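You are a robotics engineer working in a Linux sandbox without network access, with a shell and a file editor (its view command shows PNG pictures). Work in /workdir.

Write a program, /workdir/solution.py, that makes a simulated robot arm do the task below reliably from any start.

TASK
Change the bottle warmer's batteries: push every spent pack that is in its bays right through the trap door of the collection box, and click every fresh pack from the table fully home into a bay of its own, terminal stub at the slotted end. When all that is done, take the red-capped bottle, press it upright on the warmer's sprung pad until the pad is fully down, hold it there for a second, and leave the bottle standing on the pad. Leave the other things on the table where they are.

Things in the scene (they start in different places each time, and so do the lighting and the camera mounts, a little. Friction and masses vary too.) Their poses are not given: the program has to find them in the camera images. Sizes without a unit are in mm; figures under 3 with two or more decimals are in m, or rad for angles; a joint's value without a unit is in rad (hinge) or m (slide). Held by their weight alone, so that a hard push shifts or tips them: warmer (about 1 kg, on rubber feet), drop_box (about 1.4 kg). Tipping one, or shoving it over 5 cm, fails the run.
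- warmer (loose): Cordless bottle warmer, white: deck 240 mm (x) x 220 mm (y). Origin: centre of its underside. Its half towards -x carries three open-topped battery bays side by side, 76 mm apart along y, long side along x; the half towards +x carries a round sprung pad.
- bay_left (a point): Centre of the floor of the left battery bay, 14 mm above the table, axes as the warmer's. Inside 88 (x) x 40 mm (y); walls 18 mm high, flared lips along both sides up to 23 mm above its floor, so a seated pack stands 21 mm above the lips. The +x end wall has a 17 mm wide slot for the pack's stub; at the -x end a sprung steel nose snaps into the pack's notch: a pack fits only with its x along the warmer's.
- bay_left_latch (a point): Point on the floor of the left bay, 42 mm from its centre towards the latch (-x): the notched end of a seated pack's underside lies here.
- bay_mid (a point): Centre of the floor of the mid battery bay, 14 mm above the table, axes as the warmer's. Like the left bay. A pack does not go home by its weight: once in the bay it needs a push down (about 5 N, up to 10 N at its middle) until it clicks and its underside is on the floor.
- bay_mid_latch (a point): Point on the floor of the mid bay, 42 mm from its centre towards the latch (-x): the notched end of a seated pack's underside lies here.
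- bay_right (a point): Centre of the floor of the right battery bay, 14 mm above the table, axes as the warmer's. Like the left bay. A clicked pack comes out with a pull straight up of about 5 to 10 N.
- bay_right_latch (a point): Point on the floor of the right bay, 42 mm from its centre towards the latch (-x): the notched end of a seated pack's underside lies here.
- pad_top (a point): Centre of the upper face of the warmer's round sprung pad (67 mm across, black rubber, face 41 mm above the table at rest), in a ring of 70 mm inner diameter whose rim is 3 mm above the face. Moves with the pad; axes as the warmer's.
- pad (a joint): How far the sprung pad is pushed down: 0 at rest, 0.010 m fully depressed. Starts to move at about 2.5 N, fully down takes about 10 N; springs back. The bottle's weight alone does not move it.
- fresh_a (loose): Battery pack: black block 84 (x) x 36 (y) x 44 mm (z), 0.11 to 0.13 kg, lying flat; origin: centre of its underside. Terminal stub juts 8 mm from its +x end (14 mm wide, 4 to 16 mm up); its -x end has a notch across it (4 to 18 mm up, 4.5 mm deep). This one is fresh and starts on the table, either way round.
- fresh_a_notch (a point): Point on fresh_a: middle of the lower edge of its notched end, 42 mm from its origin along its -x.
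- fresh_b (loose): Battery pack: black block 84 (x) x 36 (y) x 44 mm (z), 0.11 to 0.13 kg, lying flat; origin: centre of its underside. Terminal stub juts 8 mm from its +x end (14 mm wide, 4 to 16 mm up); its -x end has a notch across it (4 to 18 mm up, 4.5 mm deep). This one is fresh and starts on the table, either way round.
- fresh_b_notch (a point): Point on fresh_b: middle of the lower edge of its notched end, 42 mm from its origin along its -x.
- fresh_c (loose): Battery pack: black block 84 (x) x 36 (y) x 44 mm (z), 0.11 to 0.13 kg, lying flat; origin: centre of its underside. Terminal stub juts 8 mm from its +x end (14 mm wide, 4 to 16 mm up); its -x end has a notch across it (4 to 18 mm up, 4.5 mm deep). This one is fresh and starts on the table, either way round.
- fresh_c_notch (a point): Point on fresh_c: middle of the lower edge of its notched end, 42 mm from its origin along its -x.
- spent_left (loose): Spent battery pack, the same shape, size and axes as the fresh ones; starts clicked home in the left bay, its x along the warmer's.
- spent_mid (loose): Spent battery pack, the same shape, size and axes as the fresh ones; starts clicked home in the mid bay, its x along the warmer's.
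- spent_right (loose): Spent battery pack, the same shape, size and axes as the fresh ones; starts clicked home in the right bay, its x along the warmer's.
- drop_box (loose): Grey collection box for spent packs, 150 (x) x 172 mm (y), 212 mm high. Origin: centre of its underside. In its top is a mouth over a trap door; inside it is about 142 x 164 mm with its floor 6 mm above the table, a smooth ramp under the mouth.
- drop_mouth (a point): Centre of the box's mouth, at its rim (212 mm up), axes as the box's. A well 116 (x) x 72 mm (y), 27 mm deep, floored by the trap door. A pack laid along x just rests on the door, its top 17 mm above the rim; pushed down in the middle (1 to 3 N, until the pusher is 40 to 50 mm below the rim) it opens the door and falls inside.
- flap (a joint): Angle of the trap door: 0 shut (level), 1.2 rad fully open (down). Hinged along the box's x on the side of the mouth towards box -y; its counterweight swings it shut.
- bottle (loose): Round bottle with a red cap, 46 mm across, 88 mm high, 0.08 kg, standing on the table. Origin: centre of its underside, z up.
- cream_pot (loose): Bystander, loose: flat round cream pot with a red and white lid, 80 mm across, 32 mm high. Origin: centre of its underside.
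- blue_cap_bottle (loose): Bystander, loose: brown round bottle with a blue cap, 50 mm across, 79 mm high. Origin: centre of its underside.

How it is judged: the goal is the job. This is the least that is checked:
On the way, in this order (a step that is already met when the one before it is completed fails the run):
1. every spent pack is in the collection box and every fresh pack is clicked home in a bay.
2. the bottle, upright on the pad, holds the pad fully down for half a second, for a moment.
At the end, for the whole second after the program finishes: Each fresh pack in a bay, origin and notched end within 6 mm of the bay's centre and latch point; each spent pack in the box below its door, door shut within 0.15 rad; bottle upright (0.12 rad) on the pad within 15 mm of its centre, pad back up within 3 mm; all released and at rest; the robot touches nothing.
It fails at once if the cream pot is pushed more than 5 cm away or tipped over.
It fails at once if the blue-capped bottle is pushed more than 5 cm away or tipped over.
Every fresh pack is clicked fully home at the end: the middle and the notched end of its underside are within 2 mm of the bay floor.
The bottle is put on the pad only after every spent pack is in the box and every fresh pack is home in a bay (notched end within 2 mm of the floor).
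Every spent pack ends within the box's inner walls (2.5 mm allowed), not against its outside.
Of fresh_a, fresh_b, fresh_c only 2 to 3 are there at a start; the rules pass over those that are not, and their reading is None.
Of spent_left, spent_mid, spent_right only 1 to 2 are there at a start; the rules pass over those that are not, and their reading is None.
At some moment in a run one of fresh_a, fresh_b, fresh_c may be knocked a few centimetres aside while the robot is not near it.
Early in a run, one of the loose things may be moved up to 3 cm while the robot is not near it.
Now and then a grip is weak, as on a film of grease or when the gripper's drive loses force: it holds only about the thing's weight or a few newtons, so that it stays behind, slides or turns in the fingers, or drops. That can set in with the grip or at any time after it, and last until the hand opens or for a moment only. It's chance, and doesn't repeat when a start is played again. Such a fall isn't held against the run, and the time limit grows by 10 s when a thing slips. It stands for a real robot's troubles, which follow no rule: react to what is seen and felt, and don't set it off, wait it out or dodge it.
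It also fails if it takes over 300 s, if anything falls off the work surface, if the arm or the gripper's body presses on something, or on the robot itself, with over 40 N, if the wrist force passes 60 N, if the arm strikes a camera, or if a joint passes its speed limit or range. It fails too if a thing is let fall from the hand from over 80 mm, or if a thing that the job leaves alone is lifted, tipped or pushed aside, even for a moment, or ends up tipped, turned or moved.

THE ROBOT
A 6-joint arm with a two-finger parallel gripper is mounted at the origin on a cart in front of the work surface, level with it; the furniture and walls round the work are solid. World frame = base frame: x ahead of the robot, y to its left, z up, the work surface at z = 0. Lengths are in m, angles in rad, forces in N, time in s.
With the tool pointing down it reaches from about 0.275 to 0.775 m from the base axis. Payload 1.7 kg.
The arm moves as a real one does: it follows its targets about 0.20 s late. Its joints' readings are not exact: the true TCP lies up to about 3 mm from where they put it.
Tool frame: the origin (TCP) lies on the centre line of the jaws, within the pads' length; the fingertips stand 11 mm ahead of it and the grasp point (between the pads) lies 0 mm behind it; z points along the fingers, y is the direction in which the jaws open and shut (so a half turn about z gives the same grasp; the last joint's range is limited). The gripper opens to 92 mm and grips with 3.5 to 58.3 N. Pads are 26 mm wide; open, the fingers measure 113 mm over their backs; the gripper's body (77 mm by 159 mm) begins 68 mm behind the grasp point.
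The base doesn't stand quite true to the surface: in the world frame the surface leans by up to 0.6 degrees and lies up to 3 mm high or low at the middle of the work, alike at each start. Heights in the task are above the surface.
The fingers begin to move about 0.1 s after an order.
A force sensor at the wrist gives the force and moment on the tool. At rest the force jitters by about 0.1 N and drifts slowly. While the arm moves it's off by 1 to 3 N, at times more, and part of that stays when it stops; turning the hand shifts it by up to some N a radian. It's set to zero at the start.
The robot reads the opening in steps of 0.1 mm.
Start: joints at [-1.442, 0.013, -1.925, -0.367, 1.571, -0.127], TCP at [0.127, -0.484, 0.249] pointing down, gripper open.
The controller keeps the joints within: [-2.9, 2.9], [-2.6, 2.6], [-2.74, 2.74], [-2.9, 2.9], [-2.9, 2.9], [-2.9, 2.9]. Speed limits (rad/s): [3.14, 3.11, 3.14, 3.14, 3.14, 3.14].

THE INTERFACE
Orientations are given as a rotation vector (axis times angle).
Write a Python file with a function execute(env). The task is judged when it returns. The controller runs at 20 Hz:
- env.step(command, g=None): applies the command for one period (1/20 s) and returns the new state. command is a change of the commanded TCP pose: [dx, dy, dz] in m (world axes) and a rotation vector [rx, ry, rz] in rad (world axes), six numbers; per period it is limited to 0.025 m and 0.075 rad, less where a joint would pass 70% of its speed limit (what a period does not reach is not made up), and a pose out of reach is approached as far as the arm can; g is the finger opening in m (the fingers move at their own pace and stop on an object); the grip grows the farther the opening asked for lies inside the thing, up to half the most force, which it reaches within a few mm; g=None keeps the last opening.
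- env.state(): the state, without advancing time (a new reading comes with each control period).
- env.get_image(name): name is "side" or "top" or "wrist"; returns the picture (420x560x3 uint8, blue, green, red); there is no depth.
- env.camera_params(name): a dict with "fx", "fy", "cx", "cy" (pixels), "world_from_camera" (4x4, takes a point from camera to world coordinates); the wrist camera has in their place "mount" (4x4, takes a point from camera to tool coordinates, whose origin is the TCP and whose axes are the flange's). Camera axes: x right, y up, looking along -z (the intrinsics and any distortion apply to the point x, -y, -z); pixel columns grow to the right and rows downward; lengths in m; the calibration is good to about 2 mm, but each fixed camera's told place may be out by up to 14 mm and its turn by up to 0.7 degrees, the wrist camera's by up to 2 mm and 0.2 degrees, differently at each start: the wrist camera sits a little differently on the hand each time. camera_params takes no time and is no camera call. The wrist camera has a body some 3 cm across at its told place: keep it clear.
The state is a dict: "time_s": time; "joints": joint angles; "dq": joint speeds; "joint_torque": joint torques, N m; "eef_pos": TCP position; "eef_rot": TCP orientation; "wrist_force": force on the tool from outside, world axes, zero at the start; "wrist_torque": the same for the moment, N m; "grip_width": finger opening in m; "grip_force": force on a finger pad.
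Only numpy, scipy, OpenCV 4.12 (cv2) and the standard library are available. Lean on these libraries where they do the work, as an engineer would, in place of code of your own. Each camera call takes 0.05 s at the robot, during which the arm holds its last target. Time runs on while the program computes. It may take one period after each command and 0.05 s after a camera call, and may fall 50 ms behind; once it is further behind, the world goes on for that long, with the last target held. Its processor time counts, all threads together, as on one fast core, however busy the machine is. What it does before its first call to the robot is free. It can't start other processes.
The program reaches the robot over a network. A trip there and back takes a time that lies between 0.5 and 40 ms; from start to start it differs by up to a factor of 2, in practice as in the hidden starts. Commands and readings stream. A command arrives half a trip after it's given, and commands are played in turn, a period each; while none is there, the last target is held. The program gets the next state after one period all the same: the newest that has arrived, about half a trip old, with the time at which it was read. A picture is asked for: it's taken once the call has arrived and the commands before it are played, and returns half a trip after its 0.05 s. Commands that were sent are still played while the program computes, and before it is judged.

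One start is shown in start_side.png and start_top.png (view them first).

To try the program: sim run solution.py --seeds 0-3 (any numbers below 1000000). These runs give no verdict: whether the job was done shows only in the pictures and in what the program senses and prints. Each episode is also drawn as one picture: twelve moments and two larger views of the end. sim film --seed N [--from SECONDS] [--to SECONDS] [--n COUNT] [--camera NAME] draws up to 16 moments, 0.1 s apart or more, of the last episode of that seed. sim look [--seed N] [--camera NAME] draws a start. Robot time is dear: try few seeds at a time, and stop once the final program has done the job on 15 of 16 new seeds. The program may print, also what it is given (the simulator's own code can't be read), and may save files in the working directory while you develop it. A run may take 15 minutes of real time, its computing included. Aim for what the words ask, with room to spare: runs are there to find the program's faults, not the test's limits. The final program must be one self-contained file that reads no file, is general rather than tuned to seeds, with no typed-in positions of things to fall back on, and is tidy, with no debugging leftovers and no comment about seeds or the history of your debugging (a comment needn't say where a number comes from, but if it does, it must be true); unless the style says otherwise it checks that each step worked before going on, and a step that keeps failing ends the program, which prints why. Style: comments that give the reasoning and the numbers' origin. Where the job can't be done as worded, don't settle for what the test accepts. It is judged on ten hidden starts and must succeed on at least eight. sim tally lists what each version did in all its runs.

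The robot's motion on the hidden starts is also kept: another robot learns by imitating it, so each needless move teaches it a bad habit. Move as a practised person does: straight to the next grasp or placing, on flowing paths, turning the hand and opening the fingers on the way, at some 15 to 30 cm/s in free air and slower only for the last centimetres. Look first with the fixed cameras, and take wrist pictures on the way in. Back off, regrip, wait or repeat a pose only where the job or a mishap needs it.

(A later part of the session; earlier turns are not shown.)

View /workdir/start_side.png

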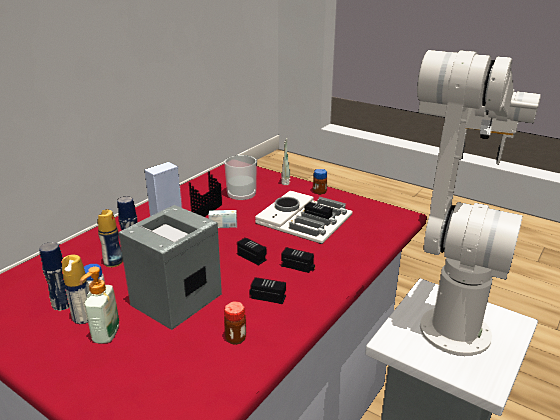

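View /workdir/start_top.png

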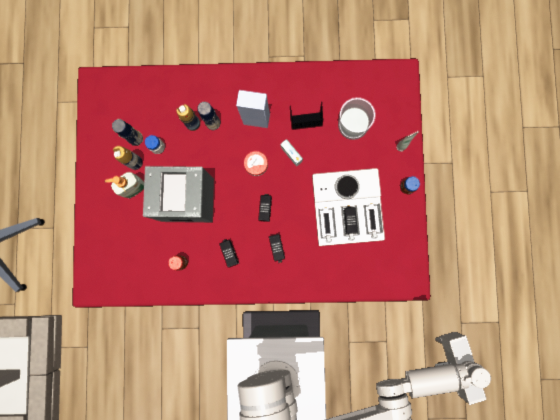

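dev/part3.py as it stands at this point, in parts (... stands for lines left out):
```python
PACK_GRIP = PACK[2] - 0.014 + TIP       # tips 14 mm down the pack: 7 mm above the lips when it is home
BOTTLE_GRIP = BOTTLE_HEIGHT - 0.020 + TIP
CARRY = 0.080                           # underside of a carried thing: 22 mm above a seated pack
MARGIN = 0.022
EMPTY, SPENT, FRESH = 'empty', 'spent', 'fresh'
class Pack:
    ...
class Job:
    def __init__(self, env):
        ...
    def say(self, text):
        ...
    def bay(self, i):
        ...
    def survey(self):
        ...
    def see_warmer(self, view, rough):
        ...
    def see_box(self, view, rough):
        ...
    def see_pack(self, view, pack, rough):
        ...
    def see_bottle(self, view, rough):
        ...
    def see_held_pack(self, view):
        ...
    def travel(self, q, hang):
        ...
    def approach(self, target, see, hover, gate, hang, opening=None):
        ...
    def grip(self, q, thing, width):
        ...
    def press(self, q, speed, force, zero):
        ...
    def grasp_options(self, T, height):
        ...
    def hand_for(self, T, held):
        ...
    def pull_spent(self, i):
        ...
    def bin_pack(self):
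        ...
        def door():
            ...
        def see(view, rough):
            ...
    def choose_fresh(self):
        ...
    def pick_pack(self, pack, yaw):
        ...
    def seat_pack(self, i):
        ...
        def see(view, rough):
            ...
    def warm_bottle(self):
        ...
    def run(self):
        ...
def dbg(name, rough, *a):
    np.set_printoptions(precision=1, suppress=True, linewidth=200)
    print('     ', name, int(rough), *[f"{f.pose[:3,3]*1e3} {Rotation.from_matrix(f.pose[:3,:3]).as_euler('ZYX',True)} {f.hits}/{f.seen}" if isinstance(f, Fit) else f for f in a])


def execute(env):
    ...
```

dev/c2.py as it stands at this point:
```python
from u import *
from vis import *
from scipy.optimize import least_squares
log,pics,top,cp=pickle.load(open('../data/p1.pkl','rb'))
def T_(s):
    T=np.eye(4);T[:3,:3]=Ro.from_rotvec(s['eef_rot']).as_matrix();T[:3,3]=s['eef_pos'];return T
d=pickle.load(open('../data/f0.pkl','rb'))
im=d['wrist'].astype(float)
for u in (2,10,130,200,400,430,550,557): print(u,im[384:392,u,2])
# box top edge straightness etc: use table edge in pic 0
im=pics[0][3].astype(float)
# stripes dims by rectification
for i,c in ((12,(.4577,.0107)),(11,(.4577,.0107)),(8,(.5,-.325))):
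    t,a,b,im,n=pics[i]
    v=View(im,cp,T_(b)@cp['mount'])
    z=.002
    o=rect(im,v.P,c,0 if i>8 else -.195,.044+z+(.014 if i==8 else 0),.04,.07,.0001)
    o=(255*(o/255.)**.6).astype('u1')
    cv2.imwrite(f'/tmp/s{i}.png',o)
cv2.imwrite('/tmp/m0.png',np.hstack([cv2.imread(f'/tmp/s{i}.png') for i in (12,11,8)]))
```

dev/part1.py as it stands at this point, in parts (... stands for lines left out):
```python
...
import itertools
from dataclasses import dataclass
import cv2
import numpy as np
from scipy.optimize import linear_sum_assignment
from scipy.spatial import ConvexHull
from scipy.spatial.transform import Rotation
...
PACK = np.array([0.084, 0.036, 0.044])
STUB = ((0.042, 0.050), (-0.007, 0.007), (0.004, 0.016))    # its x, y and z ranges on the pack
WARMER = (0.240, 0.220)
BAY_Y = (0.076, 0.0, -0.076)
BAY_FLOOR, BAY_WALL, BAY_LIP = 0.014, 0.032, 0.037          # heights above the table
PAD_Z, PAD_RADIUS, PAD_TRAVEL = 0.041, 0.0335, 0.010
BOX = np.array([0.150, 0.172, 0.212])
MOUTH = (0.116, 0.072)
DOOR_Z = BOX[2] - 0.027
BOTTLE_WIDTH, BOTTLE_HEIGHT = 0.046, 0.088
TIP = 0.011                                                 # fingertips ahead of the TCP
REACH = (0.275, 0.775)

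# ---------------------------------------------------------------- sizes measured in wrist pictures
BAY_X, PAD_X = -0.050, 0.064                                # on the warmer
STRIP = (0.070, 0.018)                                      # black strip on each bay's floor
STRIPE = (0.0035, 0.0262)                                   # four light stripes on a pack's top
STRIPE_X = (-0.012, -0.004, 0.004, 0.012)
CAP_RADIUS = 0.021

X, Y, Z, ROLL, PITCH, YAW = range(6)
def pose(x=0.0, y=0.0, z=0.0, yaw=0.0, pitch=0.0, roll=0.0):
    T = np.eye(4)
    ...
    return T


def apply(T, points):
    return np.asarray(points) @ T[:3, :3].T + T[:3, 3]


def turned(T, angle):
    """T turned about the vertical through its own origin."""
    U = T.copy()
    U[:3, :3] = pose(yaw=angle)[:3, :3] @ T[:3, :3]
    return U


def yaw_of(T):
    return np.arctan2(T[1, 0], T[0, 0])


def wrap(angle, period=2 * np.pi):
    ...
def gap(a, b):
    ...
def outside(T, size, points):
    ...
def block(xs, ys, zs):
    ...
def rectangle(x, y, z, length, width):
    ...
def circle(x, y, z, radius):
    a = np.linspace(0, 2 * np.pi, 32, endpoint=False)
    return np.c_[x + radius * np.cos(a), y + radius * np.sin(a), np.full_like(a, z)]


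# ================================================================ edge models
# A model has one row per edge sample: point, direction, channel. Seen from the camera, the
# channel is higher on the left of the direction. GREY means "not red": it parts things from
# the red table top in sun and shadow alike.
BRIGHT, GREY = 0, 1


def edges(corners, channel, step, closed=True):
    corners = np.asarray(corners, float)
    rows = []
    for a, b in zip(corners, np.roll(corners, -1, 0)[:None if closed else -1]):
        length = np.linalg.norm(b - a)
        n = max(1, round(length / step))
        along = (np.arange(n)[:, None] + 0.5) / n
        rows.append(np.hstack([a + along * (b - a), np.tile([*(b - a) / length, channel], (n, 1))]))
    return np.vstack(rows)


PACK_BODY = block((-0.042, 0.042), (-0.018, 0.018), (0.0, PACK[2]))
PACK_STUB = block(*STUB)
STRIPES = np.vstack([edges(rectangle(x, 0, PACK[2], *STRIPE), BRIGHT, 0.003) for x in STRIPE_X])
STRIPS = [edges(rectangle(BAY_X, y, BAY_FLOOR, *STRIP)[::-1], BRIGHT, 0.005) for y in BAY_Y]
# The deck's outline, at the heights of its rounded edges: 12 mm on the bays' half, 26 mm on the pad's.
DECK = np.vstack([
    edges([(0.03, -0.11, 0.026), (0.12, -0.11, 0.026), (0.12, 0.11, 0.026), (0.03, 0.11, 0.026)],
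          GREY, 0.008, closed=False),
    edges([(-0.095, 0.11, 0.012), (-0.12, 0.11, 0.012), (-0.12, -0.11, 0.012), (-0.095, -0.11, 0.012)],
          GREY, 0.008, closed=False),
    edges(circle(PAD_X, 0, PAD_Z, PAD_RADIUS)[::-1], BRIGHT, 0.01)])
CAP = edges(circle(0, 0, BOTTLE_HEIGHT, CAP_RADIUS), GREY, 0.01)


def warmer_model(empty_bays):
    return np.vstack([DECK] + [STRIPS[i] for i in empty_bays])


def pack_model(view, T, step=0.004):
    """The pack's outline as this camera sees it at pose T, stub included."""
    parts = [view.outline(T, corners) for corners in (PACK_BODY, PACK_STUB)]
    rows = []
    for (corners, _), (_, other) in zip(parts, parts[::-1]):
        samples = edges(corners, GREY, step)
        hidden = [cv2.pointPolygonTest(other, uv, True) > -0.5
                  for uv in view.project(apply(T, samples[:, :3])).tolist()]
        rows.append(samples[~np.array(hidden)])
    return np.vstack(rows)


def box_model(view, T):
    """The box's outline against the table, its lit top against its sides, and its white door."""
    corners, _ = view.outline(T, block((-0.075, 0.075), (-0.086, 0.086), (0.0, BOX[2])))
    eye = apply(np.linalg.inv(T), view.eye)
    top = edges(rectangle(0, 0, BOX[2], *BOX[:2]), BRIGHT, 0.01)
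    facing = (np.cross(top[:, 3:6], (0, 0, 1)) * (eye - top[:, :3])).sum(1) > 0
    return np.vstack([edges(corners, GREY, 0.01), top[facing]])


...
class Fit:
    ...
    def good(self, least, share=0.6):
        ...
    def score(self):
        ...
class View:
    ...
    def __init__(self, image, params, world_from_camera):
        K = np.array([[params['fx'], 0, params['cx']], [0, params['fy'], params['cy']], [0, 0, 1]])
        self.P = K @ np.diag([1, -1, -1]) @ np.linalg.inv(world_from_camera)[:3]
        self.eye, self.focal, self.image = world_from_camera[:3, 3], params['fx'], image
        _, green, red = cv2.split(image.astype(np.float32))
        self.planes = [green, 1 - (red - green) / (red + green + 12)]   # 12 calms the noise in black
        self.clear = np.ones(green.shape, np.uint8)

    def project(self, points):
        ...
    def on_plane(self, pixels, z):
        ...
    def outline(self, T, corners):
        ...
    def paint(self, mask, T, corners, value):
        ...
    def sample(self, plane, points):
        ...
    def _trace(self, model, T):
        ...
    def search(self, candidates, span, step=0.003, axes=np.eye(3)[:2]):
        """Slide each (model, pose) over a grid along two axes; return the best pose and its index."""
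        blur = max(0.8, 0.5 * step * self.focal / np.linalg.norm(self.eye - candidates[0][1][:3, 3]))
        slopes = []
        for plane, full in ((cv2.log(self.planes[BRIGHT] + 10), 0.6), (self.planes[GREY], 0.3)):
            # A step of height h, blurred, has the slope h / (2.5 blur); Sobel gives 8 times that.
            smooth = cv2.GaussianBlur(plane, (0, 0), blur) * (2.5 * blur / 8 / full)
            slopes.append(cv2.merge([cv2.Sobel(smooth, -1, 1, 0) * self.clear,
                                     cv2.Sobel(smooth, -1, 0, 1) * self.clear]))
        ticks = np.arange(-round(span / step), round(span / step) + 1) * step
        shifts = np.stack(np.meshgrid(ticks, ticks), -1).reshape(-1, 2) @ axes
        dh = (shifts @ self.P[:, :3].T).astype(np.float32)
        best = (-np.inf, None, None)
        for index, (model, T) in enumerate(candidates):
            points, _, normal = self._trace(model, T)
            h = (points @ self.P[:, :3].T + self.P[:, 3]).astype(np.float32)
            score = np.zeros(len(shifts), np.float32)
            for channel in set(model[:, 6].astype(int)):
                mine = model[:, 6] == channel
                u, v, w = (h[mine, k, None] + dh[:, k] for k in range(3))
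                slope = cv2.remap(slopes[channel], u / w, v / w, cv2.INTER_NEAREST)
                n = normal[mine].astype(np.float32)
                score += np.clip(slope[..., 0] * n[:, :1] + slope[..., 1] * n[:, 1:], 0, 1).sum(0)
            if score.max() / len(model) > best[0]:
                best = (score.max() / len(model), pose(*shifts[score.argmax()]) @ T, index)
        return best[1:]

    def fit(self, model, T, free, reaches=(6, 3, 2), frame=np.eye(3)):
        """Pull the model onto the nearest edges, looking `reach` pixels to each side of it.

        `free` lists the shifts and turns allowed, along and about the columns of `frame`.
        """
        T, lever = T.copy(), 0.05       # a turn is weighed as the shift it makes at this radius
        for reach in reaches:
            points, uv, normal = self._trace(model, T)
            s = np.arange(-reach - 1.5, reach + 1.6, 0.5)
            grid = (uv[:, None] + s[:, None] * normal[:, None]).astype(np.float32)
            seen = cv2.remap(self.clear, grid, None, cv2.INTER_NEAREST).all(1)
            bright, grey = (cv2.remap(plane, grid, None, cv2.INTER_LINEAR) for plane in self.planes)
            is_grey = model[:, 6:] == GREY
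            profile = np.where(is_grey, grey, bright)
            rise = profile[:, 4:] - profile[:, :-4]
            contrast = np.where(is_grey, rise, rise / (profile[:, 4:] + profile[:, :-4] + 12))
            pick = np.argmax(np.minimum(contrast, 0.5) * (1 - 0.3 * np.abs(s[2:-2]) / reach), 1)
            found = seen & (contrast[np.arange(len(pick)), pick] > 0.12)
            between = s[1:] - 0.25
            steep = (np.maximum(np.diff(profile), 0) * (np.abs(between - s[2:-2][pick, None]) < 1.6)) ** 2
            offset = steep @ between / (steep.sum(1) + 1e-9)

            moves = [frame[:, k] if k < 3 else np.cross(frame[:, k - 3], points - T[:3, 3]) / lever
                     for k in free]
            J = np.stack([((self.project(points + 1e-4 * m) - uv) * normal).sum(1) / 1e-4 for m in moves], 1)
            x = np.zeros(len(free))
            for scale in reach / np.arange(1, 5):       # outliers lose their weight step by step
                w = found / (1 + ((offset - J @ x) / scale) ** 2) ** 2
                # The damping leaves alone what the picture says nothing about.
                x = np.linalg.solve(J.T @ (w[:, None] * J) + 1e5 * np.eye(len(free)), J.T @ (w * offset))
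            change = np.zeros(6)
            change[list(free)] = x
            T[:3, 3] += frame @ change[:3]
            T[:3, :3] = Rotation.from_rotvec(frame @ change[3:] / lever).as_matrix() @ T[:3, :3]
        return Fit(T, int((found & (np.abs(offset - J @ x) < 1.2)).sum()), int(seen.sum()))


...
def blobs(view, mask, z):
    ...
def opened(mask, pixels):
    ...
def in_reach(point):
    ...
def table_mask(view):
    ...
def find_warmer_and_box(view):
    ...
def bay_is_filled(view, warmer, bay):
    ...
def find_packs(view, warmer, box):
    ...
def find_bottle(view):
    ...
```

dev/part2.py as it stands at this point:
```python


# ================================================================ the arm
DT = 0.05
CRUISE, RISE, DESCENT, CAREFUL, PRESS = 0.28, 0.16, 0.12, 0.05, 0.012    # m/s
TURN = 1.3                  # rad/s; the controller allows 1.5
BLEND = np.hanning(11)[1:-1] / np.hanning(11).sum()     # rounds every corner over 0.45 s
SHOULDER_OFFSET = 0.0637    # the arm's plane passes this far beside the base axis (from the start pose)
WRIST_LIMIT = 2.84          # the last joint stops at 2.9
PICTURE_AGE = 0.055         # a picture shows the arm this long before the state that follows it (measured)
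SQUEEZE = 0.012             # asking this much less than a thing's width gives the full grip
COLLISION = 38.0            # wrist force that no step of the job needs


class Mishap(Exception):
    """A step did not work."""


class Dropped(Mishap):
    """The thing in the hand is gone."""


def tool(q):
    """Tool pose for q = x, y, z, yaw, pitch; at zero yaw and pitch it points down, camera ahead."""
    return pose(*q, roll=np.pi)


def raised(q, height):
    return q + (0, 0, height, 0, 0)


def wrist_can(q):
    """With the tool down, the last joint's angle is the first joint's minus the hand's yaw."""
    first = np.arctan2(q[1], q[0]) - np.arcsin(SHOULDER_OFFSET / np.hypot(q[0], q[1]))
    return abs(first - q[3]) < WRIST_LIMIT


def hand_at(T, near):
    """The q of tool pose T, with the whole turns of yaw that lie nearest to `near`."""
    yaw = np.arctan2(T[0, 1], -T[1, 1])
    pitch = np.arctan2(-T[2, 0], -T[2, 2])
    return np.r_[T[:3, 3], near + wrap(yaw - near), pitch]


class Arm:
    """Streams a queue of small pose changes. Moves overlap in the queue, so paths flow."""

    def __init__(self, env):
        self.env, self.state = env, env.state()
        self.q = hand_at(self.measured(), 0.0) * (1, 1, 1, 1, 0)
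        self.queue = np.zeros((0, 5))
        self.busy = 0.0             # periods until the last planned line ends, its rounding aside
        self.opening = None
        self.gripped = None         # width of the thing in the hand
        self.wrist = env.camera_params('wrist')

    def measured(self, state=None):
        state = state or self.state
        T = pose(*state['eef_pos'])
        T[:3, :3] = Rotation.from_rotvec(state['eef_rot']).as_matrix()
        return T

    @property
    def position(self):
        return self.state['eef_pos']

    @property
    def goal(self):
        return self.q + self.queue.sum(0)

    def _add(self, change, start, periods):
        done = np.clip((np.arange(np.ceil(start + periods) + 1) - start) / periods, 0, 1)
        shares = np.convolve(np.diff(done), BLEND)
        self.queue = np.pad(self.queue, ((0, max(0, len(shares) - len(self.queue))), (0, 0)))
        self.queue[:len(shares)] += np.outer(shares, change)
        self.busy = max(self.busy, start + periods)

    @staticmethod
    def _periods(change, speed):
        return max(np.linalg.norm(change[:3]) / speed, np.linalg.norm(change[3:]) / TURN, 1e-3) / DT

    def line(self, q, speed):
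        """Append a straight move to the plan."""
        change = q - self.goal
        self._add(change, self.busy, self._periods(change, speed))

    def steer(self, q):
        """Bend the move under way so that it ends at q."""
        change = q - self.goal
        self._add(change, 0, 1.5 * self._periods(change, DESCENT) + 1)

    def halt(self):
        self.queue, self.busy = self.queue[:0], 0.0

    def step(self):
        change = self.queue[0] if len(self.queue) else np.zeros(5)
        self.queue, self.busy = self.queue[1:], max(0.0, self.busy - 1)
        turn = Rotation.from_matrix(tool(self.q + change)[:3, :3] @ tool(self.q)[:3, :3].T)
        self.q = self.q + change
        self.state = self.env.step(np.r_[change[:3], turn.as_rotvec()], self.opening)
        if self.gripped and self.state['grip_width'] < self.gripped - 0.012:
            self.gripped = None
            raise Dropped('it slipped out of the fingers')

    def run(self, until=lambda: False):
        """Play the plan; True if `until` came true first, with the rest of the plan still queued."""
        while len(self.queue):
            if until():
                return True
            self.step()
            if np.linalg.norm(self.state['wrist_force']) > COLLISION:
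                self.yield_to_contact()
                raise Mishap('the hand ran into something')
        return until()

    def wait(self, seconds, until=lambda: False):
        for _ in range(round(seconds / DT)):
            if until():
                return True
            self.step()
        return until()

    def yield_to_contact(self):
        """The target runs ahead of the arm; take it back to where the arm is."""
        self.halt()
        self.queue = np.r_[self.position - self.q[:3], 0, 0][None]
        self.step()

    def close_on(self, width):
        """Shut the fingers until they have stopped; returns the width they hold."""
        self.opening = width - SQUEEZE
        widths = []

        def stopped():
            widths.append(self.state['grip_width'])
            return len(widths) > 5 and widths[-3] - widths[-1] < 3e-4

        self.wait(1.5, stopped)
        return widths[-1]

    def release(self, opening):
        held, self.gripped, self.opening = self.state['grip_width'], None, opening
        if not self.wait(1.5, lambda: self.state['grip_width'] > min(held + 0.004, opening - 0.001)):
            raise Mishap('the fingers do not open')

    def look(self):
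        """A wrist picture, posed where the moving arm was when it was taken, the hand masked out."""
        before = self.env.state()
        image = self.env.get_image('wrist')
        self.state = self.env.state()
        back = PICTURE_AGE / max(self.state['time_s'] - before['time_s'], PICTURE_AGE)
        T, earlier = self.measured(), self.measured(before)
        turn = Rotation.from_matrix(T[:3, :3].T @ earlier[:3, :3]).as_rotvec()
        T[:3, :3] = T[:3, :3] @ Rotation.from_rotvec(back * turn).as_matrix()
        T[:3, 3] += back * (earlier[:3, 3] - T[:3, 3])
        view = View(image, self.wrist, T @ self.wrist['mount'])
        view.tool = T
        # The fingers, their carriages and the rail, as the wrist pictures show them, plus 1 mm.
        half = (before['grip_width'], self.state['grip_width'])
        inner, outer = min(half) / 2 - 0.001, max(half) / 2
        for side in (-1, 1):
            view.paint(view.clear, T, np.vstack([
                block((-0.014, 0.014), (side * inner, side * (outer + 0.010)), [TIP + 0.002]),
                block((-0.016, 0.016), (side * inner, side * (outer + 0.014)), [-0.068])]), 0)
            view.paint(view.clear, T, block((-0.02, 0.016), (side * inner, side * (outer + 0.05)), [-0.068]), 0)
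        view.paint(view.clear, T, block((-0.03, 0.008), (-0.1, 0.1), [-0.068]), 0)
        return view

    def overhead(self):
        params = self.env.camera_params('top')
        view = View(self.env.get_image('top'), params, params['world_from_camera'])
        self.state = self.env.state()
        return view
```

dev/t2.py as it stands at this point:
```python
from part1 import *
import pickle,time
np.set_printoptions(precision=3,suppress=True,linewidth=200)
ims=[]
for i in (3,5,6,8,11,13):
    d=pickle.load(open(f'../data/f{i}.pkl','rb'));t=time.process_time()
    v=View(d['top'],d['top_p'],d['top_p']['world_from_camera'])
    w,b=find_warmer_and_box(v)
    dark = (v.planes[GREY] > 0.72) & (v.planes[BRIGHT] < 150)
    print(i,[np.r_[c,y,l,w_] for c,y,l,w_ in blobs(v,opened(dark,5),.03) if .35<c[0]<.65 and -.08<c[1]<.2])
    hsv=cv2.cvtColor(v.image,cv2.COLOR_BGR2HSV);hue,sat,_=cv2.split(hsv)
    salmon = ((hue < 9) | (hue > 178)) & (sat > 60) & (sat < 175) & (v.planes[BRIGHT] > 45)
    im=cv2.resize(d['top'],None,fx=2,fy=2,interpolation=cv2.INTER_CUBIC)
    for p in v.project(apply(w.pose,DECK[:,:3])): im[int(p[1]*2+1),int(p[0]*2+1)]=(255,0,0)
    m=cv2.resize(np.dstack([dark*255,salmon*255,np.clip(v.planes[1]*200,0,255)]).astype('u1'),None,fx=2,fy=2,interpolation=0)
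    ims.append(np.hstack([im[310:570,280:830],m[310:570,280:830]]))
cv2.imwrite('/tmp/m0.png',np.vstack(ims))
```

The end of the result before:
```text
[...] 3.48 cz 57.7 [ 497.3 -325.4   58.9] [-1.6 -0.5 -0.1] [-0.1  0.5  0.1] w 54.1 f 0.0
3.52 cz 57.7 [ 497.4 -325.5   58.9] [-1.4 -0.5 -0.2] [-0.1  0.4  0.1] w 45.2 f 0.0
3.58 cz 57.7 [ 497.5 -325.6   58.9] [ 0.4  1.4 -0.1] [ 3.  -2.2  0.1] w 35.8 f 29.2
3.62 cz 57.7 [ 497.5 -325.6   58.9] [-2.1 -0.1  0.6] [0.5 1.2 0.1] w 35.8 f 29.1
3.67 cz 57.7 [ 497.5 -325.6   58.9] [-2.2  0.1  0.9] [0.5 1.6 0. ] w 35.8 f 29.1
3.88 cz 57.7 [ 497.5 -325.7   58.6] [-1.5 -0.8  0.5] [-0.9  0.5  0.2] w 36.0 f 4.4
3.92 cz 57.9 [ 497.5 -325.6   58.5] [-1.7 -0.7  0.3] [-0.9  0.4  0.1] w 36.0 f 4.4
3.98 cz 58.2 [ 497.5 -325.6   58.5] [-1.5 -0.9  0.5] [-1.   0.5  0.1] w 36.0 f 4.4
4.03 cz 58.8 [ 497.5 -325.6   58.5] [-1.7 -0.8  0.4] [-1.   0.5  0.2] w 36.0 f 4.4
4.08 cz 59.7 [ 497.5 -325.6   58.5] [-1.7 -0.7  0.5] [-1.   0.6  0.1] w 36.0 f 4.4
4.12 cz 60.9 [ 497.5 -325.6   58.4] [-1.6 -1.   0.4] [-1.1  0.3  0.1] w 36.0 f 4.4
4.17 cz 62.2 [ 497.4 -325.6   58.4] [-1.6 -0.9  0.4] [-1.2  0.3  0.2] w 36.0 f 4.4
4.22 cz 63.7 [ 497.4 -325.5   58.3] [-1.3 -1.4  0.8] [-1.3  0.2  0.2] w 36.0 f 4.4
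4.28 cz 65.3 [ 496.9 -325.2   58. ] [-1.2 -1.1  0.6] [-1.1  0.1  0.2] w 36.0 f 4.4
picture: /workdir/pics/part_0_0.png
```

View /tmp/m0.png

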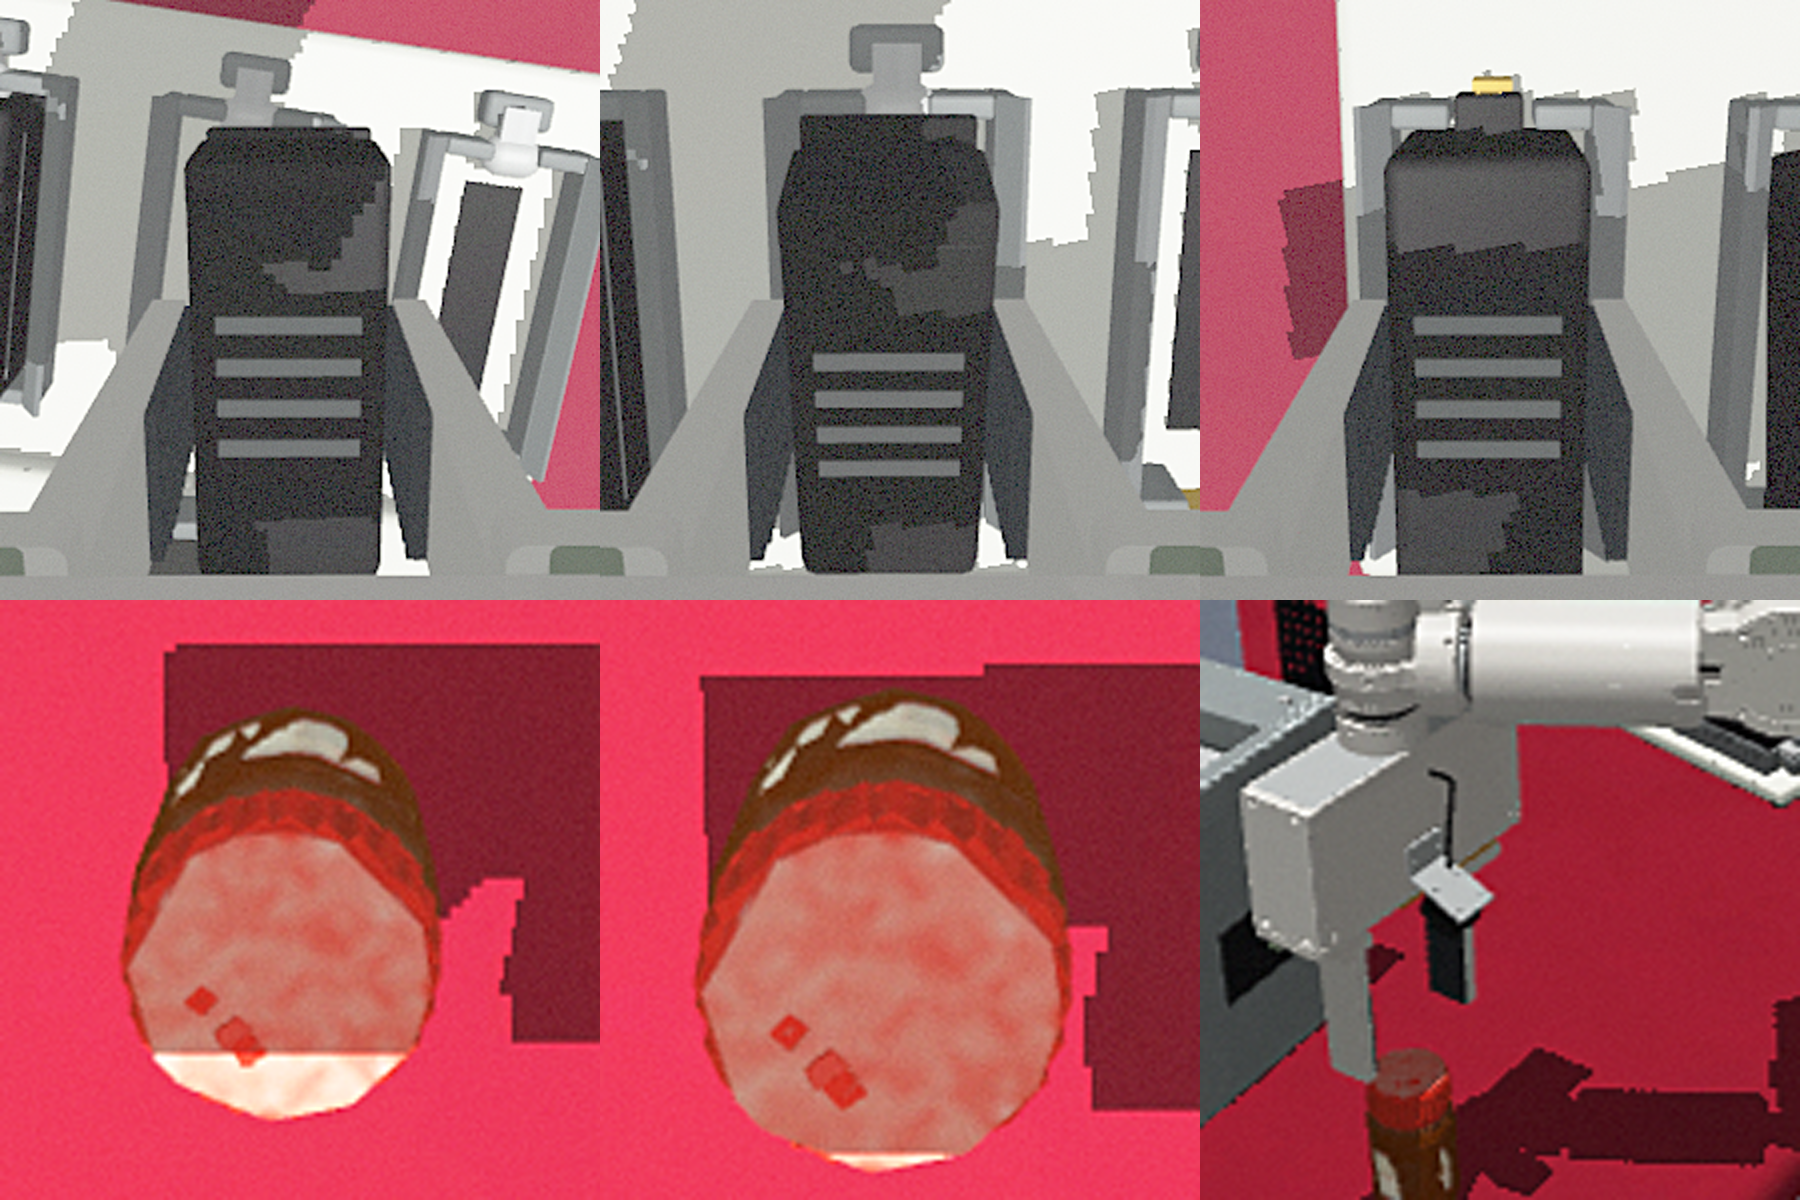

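```bash
cd /workdir/dev; cat > lib.py <<'E'
import pickle,sys,time
exec(open('/workdir/dev/part1.py').read()+open('/workdir/dev/part2.py').read()+open('/workdir/dev/part3.py').read())
np.set_printoptions(precision=2,suppress=True,linewidth=200)
class Fake:
    def __init__(s,a,b,im,cp): s.s=[a,a,b];s.im=im;s.cp=cp
    def state(s): return s.s.pop(0) if len(s.s)>1 else s.s[0]
    def get_image(s,n): return s.im
    def camera_params(s,n): return s.cp[n]
def load(f):
    d=pickle.load(open(f,'rb'))
    if len(d)==4: return d[0],[('wrist',a,b,im) for t,a,b,im,n in d[1]],{'wrist':d[3]}
    return d
def getview(D,i):
    n,a,b,im=D[1][i]
    if n!='wrist': return View(im,D[2][n],D[2][n]['world_from_camera'])
    return Arm(Fake(a,b,im,D[2])).look()
def fs(f): return f"{f.pose[:3,3]*1e3} {Rotation.from_matrix(f.pose[:3,:3]).as_euler('ZYX',True)} {f.hits}/{f.seen}"
def overlay(v,items,k=2):
    im=v.image.copy();im[v.clear==0]=im[v.clear==0]//2+np.uint8([60,0,0]);im=cv2.resize(im,None,fx=k,fy=k)
    for m,T in items:
        for p in v.project(apply(T,m[:,:3])): cv2.circle(im,tuple(np.round(p*k+k/2-.5).astype(int).tolist()),1,(0,255,0),-1)
    return im
E
cat > c3.py <<'E'
from lib import *
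A=load('../data/p1.pkl');B=load('../data/r_19431108.pkl')
W0=pose(.5615,-.2605,.002,-.196)
ln=lambda a,b:edges([a,b],GREY,.005,False)
parts=dict(back=(ln((-.12,.1,.012),(-.12,-.1,.012)),X),lowL=(ln((-.098,.11,.012),(-.116,.11,.012)),Y),lowR=(ln((-.116,-.11,.012),(-.098,-.11,.012)),Y),
 hiL=(ln((.11,.11,.026),(.03,.11,.026)),Y),hiR=(ln((.03,-.11,.026),(.11,-.11,.026)),Y),front=(ln((.12,-.1,.026),(.12,.1,.026)),X))
for D,ids in((A,(1,2,3,4,5,6,7,8,9,16)),(B,(1,2,3))):
  for i in ids:
    v=getview(D,i);f=v.fit(np.vstack(STRIPS[:2]),W0,(X,Y,Z,YAW),(8,5,3,2,2,2));o=[]
    for n,(m,ax) in parts.items():
        g=v.fit(m,f.pose,(ax,),(5,3,3),f.pose[:3,:3]);o.append('%s %5s'%(n,'%.1f'%((np.linalg.inv(f.pose)@g.pose)[ax,3]*1e3) if g.hits>2 else '-'))
    for n,m in (('pad',circle(PAD_X,0,PAD_Z,PAD_RADIUS)),('ring',circle(PAD_X,0,.044,.0405))):
        g=v.fit(edges(m[::-1],BRIGHT,.01),f.pose,(X,Y),(4,3,3),f.pose[:3,:3]);o.append('%s %s %d/%d'%(n,(np.linalg.inv(f.pose)@g.pose)[:2,3]*1e3,g.hits,g.seen))
    print(i,fs(f),*o)
import itertools
def chamfer(c):
    out=[]
    for sx,sy in itertools.product((-1,1),(-1,1)):
        out+=[(sx*(.042-c),sy*(.018-c),.044),(sx*.042,sy*(.018-c),.044-c),(sx*(.042-c),sy*.018,.044-c),(sx*.042,sy*.018,0)]
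    return np.array(out)
import lib
for c in (0.0001,.002,.003):
  lib.PACK_BODY=chamfer(c);print(c)
  for D,i,T in((A,11,pose(.4477,.0072,-.003,-.06)),(A,12,pose(.4477,.0072,-.003,-.06)),(B,15,pose(.4477,.0072,-.003,-.06)),(B,16,pose(.4477,.0072,-.003,-.06)),(B,8,pose(.4455,.13,-.003,2.91)),(B,9,pose(.4455,.13,-.003,2.91))):
    v=getview(D,i);f=v.fit(STRIPES,T,(X,Y,Z,YAW),(5,4,3,2,2,2));g=v.fit(pack_model(v,f.pose,.002),f.pose,(X,Y,Z,YAW),(4,3,2,2,2));h=v.fit(pack_model(v,f.pose,.002),f.pose,(X,Y),(4,4,4))
    print(i,fs(f),'|',fs(g),'|',(h.pose-f.pose)[:2,3]*1e3)
E
python3 c3.py
```

```text
1 [ 561.55 -261.06    2.  ] [-11.31   0.     0.  ] 72/72 back  -2.3 lowL  -0.5 lowR  -0.7 hiL     - hiR     - front     - pad [0. 0.] 0/0 ring [-5.21 -4.94] 5/5
2 [ 562.52 -259.96    1.96] [-11.16   0.     0.  ] 72/72 back  -1.7 lowL  -0.4 lowR  -0.2 hiL  -0.3 hiR  -0.1 front     - pad [-0.72 -0.53] 13/13 ring [-2.19 -0.75] 15/15
3 [ 562.26 -260.18    2.08] [-11.12   0.     0.  ] 72/72 back  -1.6 lowL   0.7 lowR  -0.4 hiL  -0.2 hiR  -0.3 front     - pad [-0.17 -0.03] 18/20 ring [-1.38 -0.4 ] 18/20
4 [ 562.02 -260.25    2.47] [-11.21   0.     0.  ] 72/72 back  -1.5 lowL     - lowR     - hiL  -0.1 hiR   0.3 front     - pad [-0.2   0.22] 16/22 ring [-1.44 -0.05] 18/20
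5 [ 562.06 -260.35    2.7 ] [-11.2   0.    0. ] 72/72 back  -1.5 lowL     - lowR     - hiL  -0.2 hiR   0.2 front     - pad [-0.15  0.21] 20/22 ring [-1.24 -0.17] 16/20
6 [ 562.04 -260.34    2.66] [-11.25   0.     0.  ] 71/71 back  -1.5 lowL     - lowR     - hiL  -0.3 hiR   0.1 front     - pad [-0.04  0.22] 19/21 ring [-0.91  0.06] 19/20
7 [ 562.31 -260.54    2.6 ] [-11.26   0.     0.  ] 66/66 back  -1.4 lowL     - lowR     - hiL  -0.3 hiR   0.2 front     - pad [0.15 0.37] 20/21 ring [-0.68  0.22] 20/20
8 [ 562.33 -260.17    2.22] [-11.16   0.     0.  ] 59/59 back  -2.0 lowL     - lowR     - hiL     - hiR  -0.3 front     - pad [-0.46 -0.69] 17/18 ring [-1.35 -1.95] 13/18
9 [ 562.45 -259.42    3.08] [-11.17   0.     0.  ] 72/72 back  -1.1 lowL  -0.4 lowR     - hiL     - hiR     - front     - pad [-0.96  1.38] 7/7 ring [-2.94  2.9 ] 9/9
16 [ 563.59 -260.65    1.87] [-10.99   0.     0.  ] 72/72 back  -2.4 lowL  -0.7 lowR  -0.3 hiL  -0.6 hiR  -0.8 front     - pad [-0.37  0.26] 12/12 ring [0. 0.] 0/8
1 [ 561.31 -260.97    3.11] [-11.32   0.     0.  ] 59/59 back  -1.4 lowL     - lowR  -0.5 hiL     - hiR  -0.4 front     - pad [-0.68 -0.62] 10/13 ring [-2.76 -3.34] 5/12
2 [ 562.13 -259.98    1.52] [-11.14   0.     0.  ] 66/66 back  -1.7 lowL     - lowR  -0.4 hiL     - hiR  -0.5 front     - pad [-0.36 -0.9 ] 17/18 ring [-0.5  -0.35] 9/18
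3 [ 562.49 -260.67    3.7 ] [-11.14   0.     0.  ] 36/36 back     - lowL     - lowR     - hiL     - hiR   0.3 front     - pad [-0.53 -0.88] 8/10 ring [-1.09 -1.51] 4/10
0.0001
11 [450.09   7.12  -0.67] [-3.26  0.    0.  ] 80/80 | [447.68   7.08  -9.76] [-3.41  0.    0.  ] 170/183 | [-0.63  0.01]
12 [450.21   7.02  -0.44] [-3.49  0.    0.  ] 80/80 | [447.91   7.02  -7.09] [-3.46  0.    0.  ] 161/178 | [-0.47  0.16]
15 [450.18   6.9   -0.33] [-3.5  0.   0. ] 80/80 | [447.78   7.18  -8.1 ] [-3.47  0.    0.  ] 162/178 | [-0.96 -0.12]
16 [450.46   6.63  -0.62] [-3.44  0.    0.  ] 80/80 | [448.57   6.7   -4.46] [-3.32  0.    0.  ] 92/110 | [-1.94  0.07]
8 [447.51 129.94  -0.2 ] [166.92   0.     0.  ] 80/80 | [446.01 130.15  -7.69] [166.81   0.     0.  ] 163/166 | [-0.31  0.02]
9 [447.13 129.57  -1.64] [166.75   0.     0.  ] 80/80 | [445.83 129.89  -5.8 ] [166.85   0.     0.  ] 72/94 | [-1.36  0.33]
0.002
11 [450.09   7.12  -0.67] [-3.26  0.    0.  ] 80/80 | [448.62   7.11  -5.82] [-3.42  0.    0.  ] 163/175 | [-0.16  0.06]
12 [450.21   7.02  -0.44] [-3.49  0.    0.  ] 80/80 | [448.91   7.05  -3.56] [-3.35  0.    0.  ] 152/170 | [-0.14  0.16]
15 [450.18   6.9   -0.33] [-3.5  0.   0. ] 80/80 | [448.61   7.09  -4.65] [-3.46  0.    0.  ] 158/170 | [-0.35 -0.09]
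16 [450.46   6.63  -0.62] [-3.44  0.    0.  ] 80/80 | [449.8    6.66  -2.67] [-3.34  0.    0.  ] 95/109 | [-0.83  0.07]
8 [447.51 129.94  -0.2 ] [166.92   0.     0.  ] 80/80 | [446.88 130.02  -4.19] [166.81   0.     0.  ] 158/158 | [-0.04  0.03]
9 [447.13 129.57  -1.64] [166.75   0.     0.  ] 80/80 | [447.01 129.63  -3.71] [166.86   0.     0.  ] 81/90 | [0.06 0.07]
0.003
11 [450.09   7.12  -0.67] [-3.26  0.    0.  ] 80/80 | [448.94   7.1   -4.18] [-3.36  0.    0.  ] 163/174 | [-0.16  0.01]
12 [450.21   7.02  -0.44] [-3.49  0.    0.  ] 80/80 | [449.31   7.07  -1.95] [-3.35  0.    0.  ] 150/169 | [-0.25  0.1 ]
15 [450.18   6.9   -0.33] [-3.5  0.   0. ] 80/80 | [448.8    7.06  -3.31] [-3.49  0.    0.  ] 157/169 | [-0.27 -0.01]
16 [450.46   6.63  -0.62] [-3.44  0.    0.  ] 80/80 | [450.34   6.61  -1.4 ] [-3.24  0.    0.  ] 83/107 | [-0.13  0.06]
8 [447.51 129.94  -0.2 ] [166.92   0.     0.  ] 80/80 | [447.05 130.    -2.86] [166.83   0.     0.  ] 155/157 | [ 0.16 -0.06]
9 [447.13 129.57  -1.64] [166.75   0.     0.  ] 80/80 | [447.12 129.62  -2.75] [166.87   0.     0.  ] 75/92 | [0.16 0.05]
```

```bash
cd /workdir/dev; python3 - <<'E'
s=open('part1.py').read()
def rep(a,b):
    global s
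    assert a in s,a
    s=s.replace(a,b)
rep("BAY_X, PAD_X = -0.050, 0.064                                #","BAY_X, PAD_X = -0.048, 0.0655                               #")
rep("""# channel is higher on the left of the direction. GREY means "not red": it parts things from
# the red table top in sun and shadow alike.
BRIGHT, GREY = 0, 1
""","""# channel is higher on the left of the direction. GREY ("not red") and WARM ("green over blue")
# are ratios, so they part things from the crimson table top in sun and shadow alike.
BRIGHT, GREY, WARM = range(3)
""")
rep("""PACK_BODY = block((-0.042, 0.042), (-0.018, 0.018), (0.0, PACK[2]))
""","""# The pack's upper edges are rounded; a 3 mm chamfer fits their outline.
PACK_BODY = np.vstack([block((-0.042, 0.042), (-0.018, 0.018), (0.0, 0.041)),
                       block((-0.039, 0.039), (-0.015, 0.015), [PACK[2]])])
""")
rep("STRIPES = np","""BOX_BODY = block((-BOX[0] / 2, BOX[0] / 2), (-BOX[1] / 2, BOX[1] / 2), (0.0, BOX[2]))
BOTTLE_BODY = np.vstack([circle(0, 0, z, radius) for z, radius in (
    (0.003, BOTTLE_WIDTH / 2), (0.060, BOTTLE_WIDTH / 2), (BOTTLE_HEIGHT - 0.002, CAP_RADIUS))])
STRIPES = np""")
s=s.replace("0.11, 0.012)","0.11, 0.011)").replace("12 mm on the bays'","11 mm on the bays'")
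rep("""def pack_model(view, T, step=0.004):
    \"\"\"The pack's outline as this camera sees it at pose T, stub included.\"\"\"""","""def pack_model(view, T, step=0.004, on_table=True):
    \"\"\"The pack's outline as this camera sees it at pose T, stub included.\"\"\"""")
rep("samples = edges(corners, GREY, step)","samples = edges(corners, GREY, step) if on_table else edges(corners[::-1], BRIGHT, step)")
rep("""def box_model(view, T):
    \"\"\"The box's outline against the table, its lit top against its sides, and its white door.\"\"\"
    corners, _ = view.outline(T, block((-0.075, 0.075), (-0.086, 0.086), (0.0, BOX[2])))
""","""def bottle_model(view, T):
    return edges(view.outline(T, BOTTLE_BODY)[0], WARM, 0.004)


def box_model(view, T):
    \"\"\"The box's outline against the table, and its lit top against the sides that show.\"\"\"
    corners, _ = view.outline(T, BOX_BODY)
""")
rep("""        _, green, red = cv2.split(image.astype(np.float32))
        self.planes = [green, 1 - (red - green) / (red + green + 12)]   # 12 calms the noise in black
""","""        blue, green, red = cv2.split(image.astype(np.float32))
        total = red + green + 12        # the 12 calms the noise in black
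        warm = np.minimum(cv2.blur((green - blue) / total, (3, 3)), 0.03) * 4
        self.planes = [green, 1 - (red - green) / total, warm]
""")
rep("""        slopes = []
        for plane, full in ((cv2.log(self.planes[BRIGHT] + 10), 0.6), (self.planes[GREY], 0.3)):
""","""        slopes = {}
        for channel in {int(c) for model, _ in candidates for c in model[:, 6]}:
            plane, full = (cv2.log(self.planes[BRIGHT] + 10), 0.6) if channel == BRIGHT else (self.planes[channel], 0.3)
""")
rep("""            slopes.append(cv2.merge([cv2.Sobel(smooth, -1, 1, 0) * self.clear,
                                     cv2.Sobel(smooth, -1, 0, 1) * self.clear]))""","""            slopes[channel] = cv2.merge([cv2.Sobel(smooth, -1, 1, 0) * self.clear,
                                         cv2.Sobel(smooth, -1, 0, 1) * self.clear])""")
rep("""            bright, grey = (cv2.remap(plane, grid, None, cv2.INTER_LINEAR) for plane in self.planes)
            is_grey = model[:, 6:] == GREY
            profile = np.where(is_grey, grey, bright)
""","""            channel = model[:, 6:].astype(int)
            profile = np.choose(channel, [cv2.remap(plane, grid, None, cv2.INTER_LINEAR) for plane in self.planes])
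""")
rep("np.where(is_grey, rise, rise / (profile[:, 4:] + profile[:, :-4] + 12))","rise / np.where(channel == BRIGHT, profile[:, 4:] + profile[:, :-4] + 12, 1)")
rep("""            moves = [frame[:, k] if k < 3 else np.cross(frame[:, k - 3], points - T[:3, 3]) / lever
""","""            centre = points.mean(0)
            moves = [frame[:, k] if k < 3 else np.cross(frame[:, k - 3], points - centre) / lever
""")
rep("""            T[:3, 3] += frame @ change[:3]
            T[:3, :3] = Rotation.from_rotvec(frame @ change[3:] / lever).as_matrix() @ T[:3, :3]
""","""            T = pose(*frame @ change[:3]) @ swung(T, frame @ change[3:] / lever, centre)
""")
rep("T, lever = T.copy(), 0.05       #","lever = 0.05        #")
rep("1e5 * np.eye","3e4 * np.eye")
rep("""def turned(T, angle):
    \"\"\"T turned about the vertical through its own origin.\"\"\"
    U = T.copy()
    U[:3, :3] = pose(yaw=angle)[:3, :3] @ T[:3, :3]
    return U
""","""def swung(T, rotvec, centre):
    U = np.eye(4)
    U[:3, :3] = Rotation.from_rotvec(rotvec).as_matrix()
    U[:3, 3] = centre - U[:3, :3] @ centre
    return U @ T


def turned(T, angle):
    \"\"\"T turned about the vertical through its own origin.\"\"\"
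    return swung(T, (0, 0, angle), T[:3, 3])
""")
open('part1.py','w').write(s)
s=open('part2.py').read()
rep("self.gripped - 0.012","self.gripped - 0.005")
rep("0.16, 0.12, 0.05, 0.012","0.16, 0.12, 0.05, 0.018")
open('part2.py','w').write(s)
E
cat > c4.py <<'E'
from lib import *
B=load('../data/r_19431108.pkl');A=load('../data/p1.pkl')
ims=[]
for D,i in ((B,21),(B,22),(B,23),(B,25),(A,13),(A,14)):
    v=getview(D,i);T=pose(.43,.34,-.002);t=time.process_time()
    T,_=v.search([(bottle_model(v,T),T)],.051);f=v.fit(bottle_model(v,T),T,(X,Y),(8,6,6));print(fs(f),time.process_time()-t)
    ims.append(overlay(v,[(bottle_model(v,f.pose),f.pose)],3)[400:1000,550:1100])
cv2.imwrite('/tmp/m0.png',np.vstack([np.hstack(ims[:3]),np.hstack(ims[3:])]))
for i,rev in ((3,0),(9,1),(11,1),(12,1),(19,0)):
    v=getview(B,i);t=time.process_time()
    T=v.tool@pose(roll=np.pi)@pose(z=-.040,yaw=rev*np.pi);R=v.tool[:3,:3]
    T,k=v.search([(STRIPES,swung(T,R[:,1]*a,v.tool[:3,3])) for a in np.arange(-.6,.61,.1)],.012,.0015,R[:,[0,2]].T)
    f=v.fit(STRIPES,T,(X,Y,Z,PITCH),(5,4,3,3,2,2),R);f.pose=pose(roll=np.pi)@np.linalg.inv(v.tool)@f.pose;print(k,fs(f),time.process_time()-t)
E
OMP_NUM_THREADS=1 python3 c4.py
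```

View /tmp/m0.png

```text
[421.17 329.54  -2.  ] [0. 0. 0.] 36/62 0.02322840600000009
[421.54 331.16  -2.  ] [0. 0. 0.] 25/74 0.018964949000000342
[421.41 331.53  -2.  ] [0. 0. 0.] 26/74 0.013107951999999923
[421.34 331.57  -2.  ] [0. 0. 0.] 24/74 0.013232166999999961
[423.73 332.82  -2.  ] [0. 0. 0.] 41/61 0.014377701999999992
[420.97 330.8   -2.  ] [0. 0. 0.] 41/46 0.016447029000000057
6 [  0.49  -0.15 -41.37] [ 0.    0.21 -0.  ] 80/80 0.028238144000000354
5 [  1.46  -0.18 -36.51] [180.    -0.08   0.  ] 80/80 0.0193044819999999
6 [  1.52  -0.22 -36.32] [180.     0.01   0.  ] 80/80 0.02541621900000024
8 [  6.96  -0.3  -32.25] [180.    12.73   0.  ] 77/77 0.023750652000000372
5 [  1.73  -0.13 -35.09] [ 0.    0.35 -0.  ] 80/80 0.016344695999999992
```

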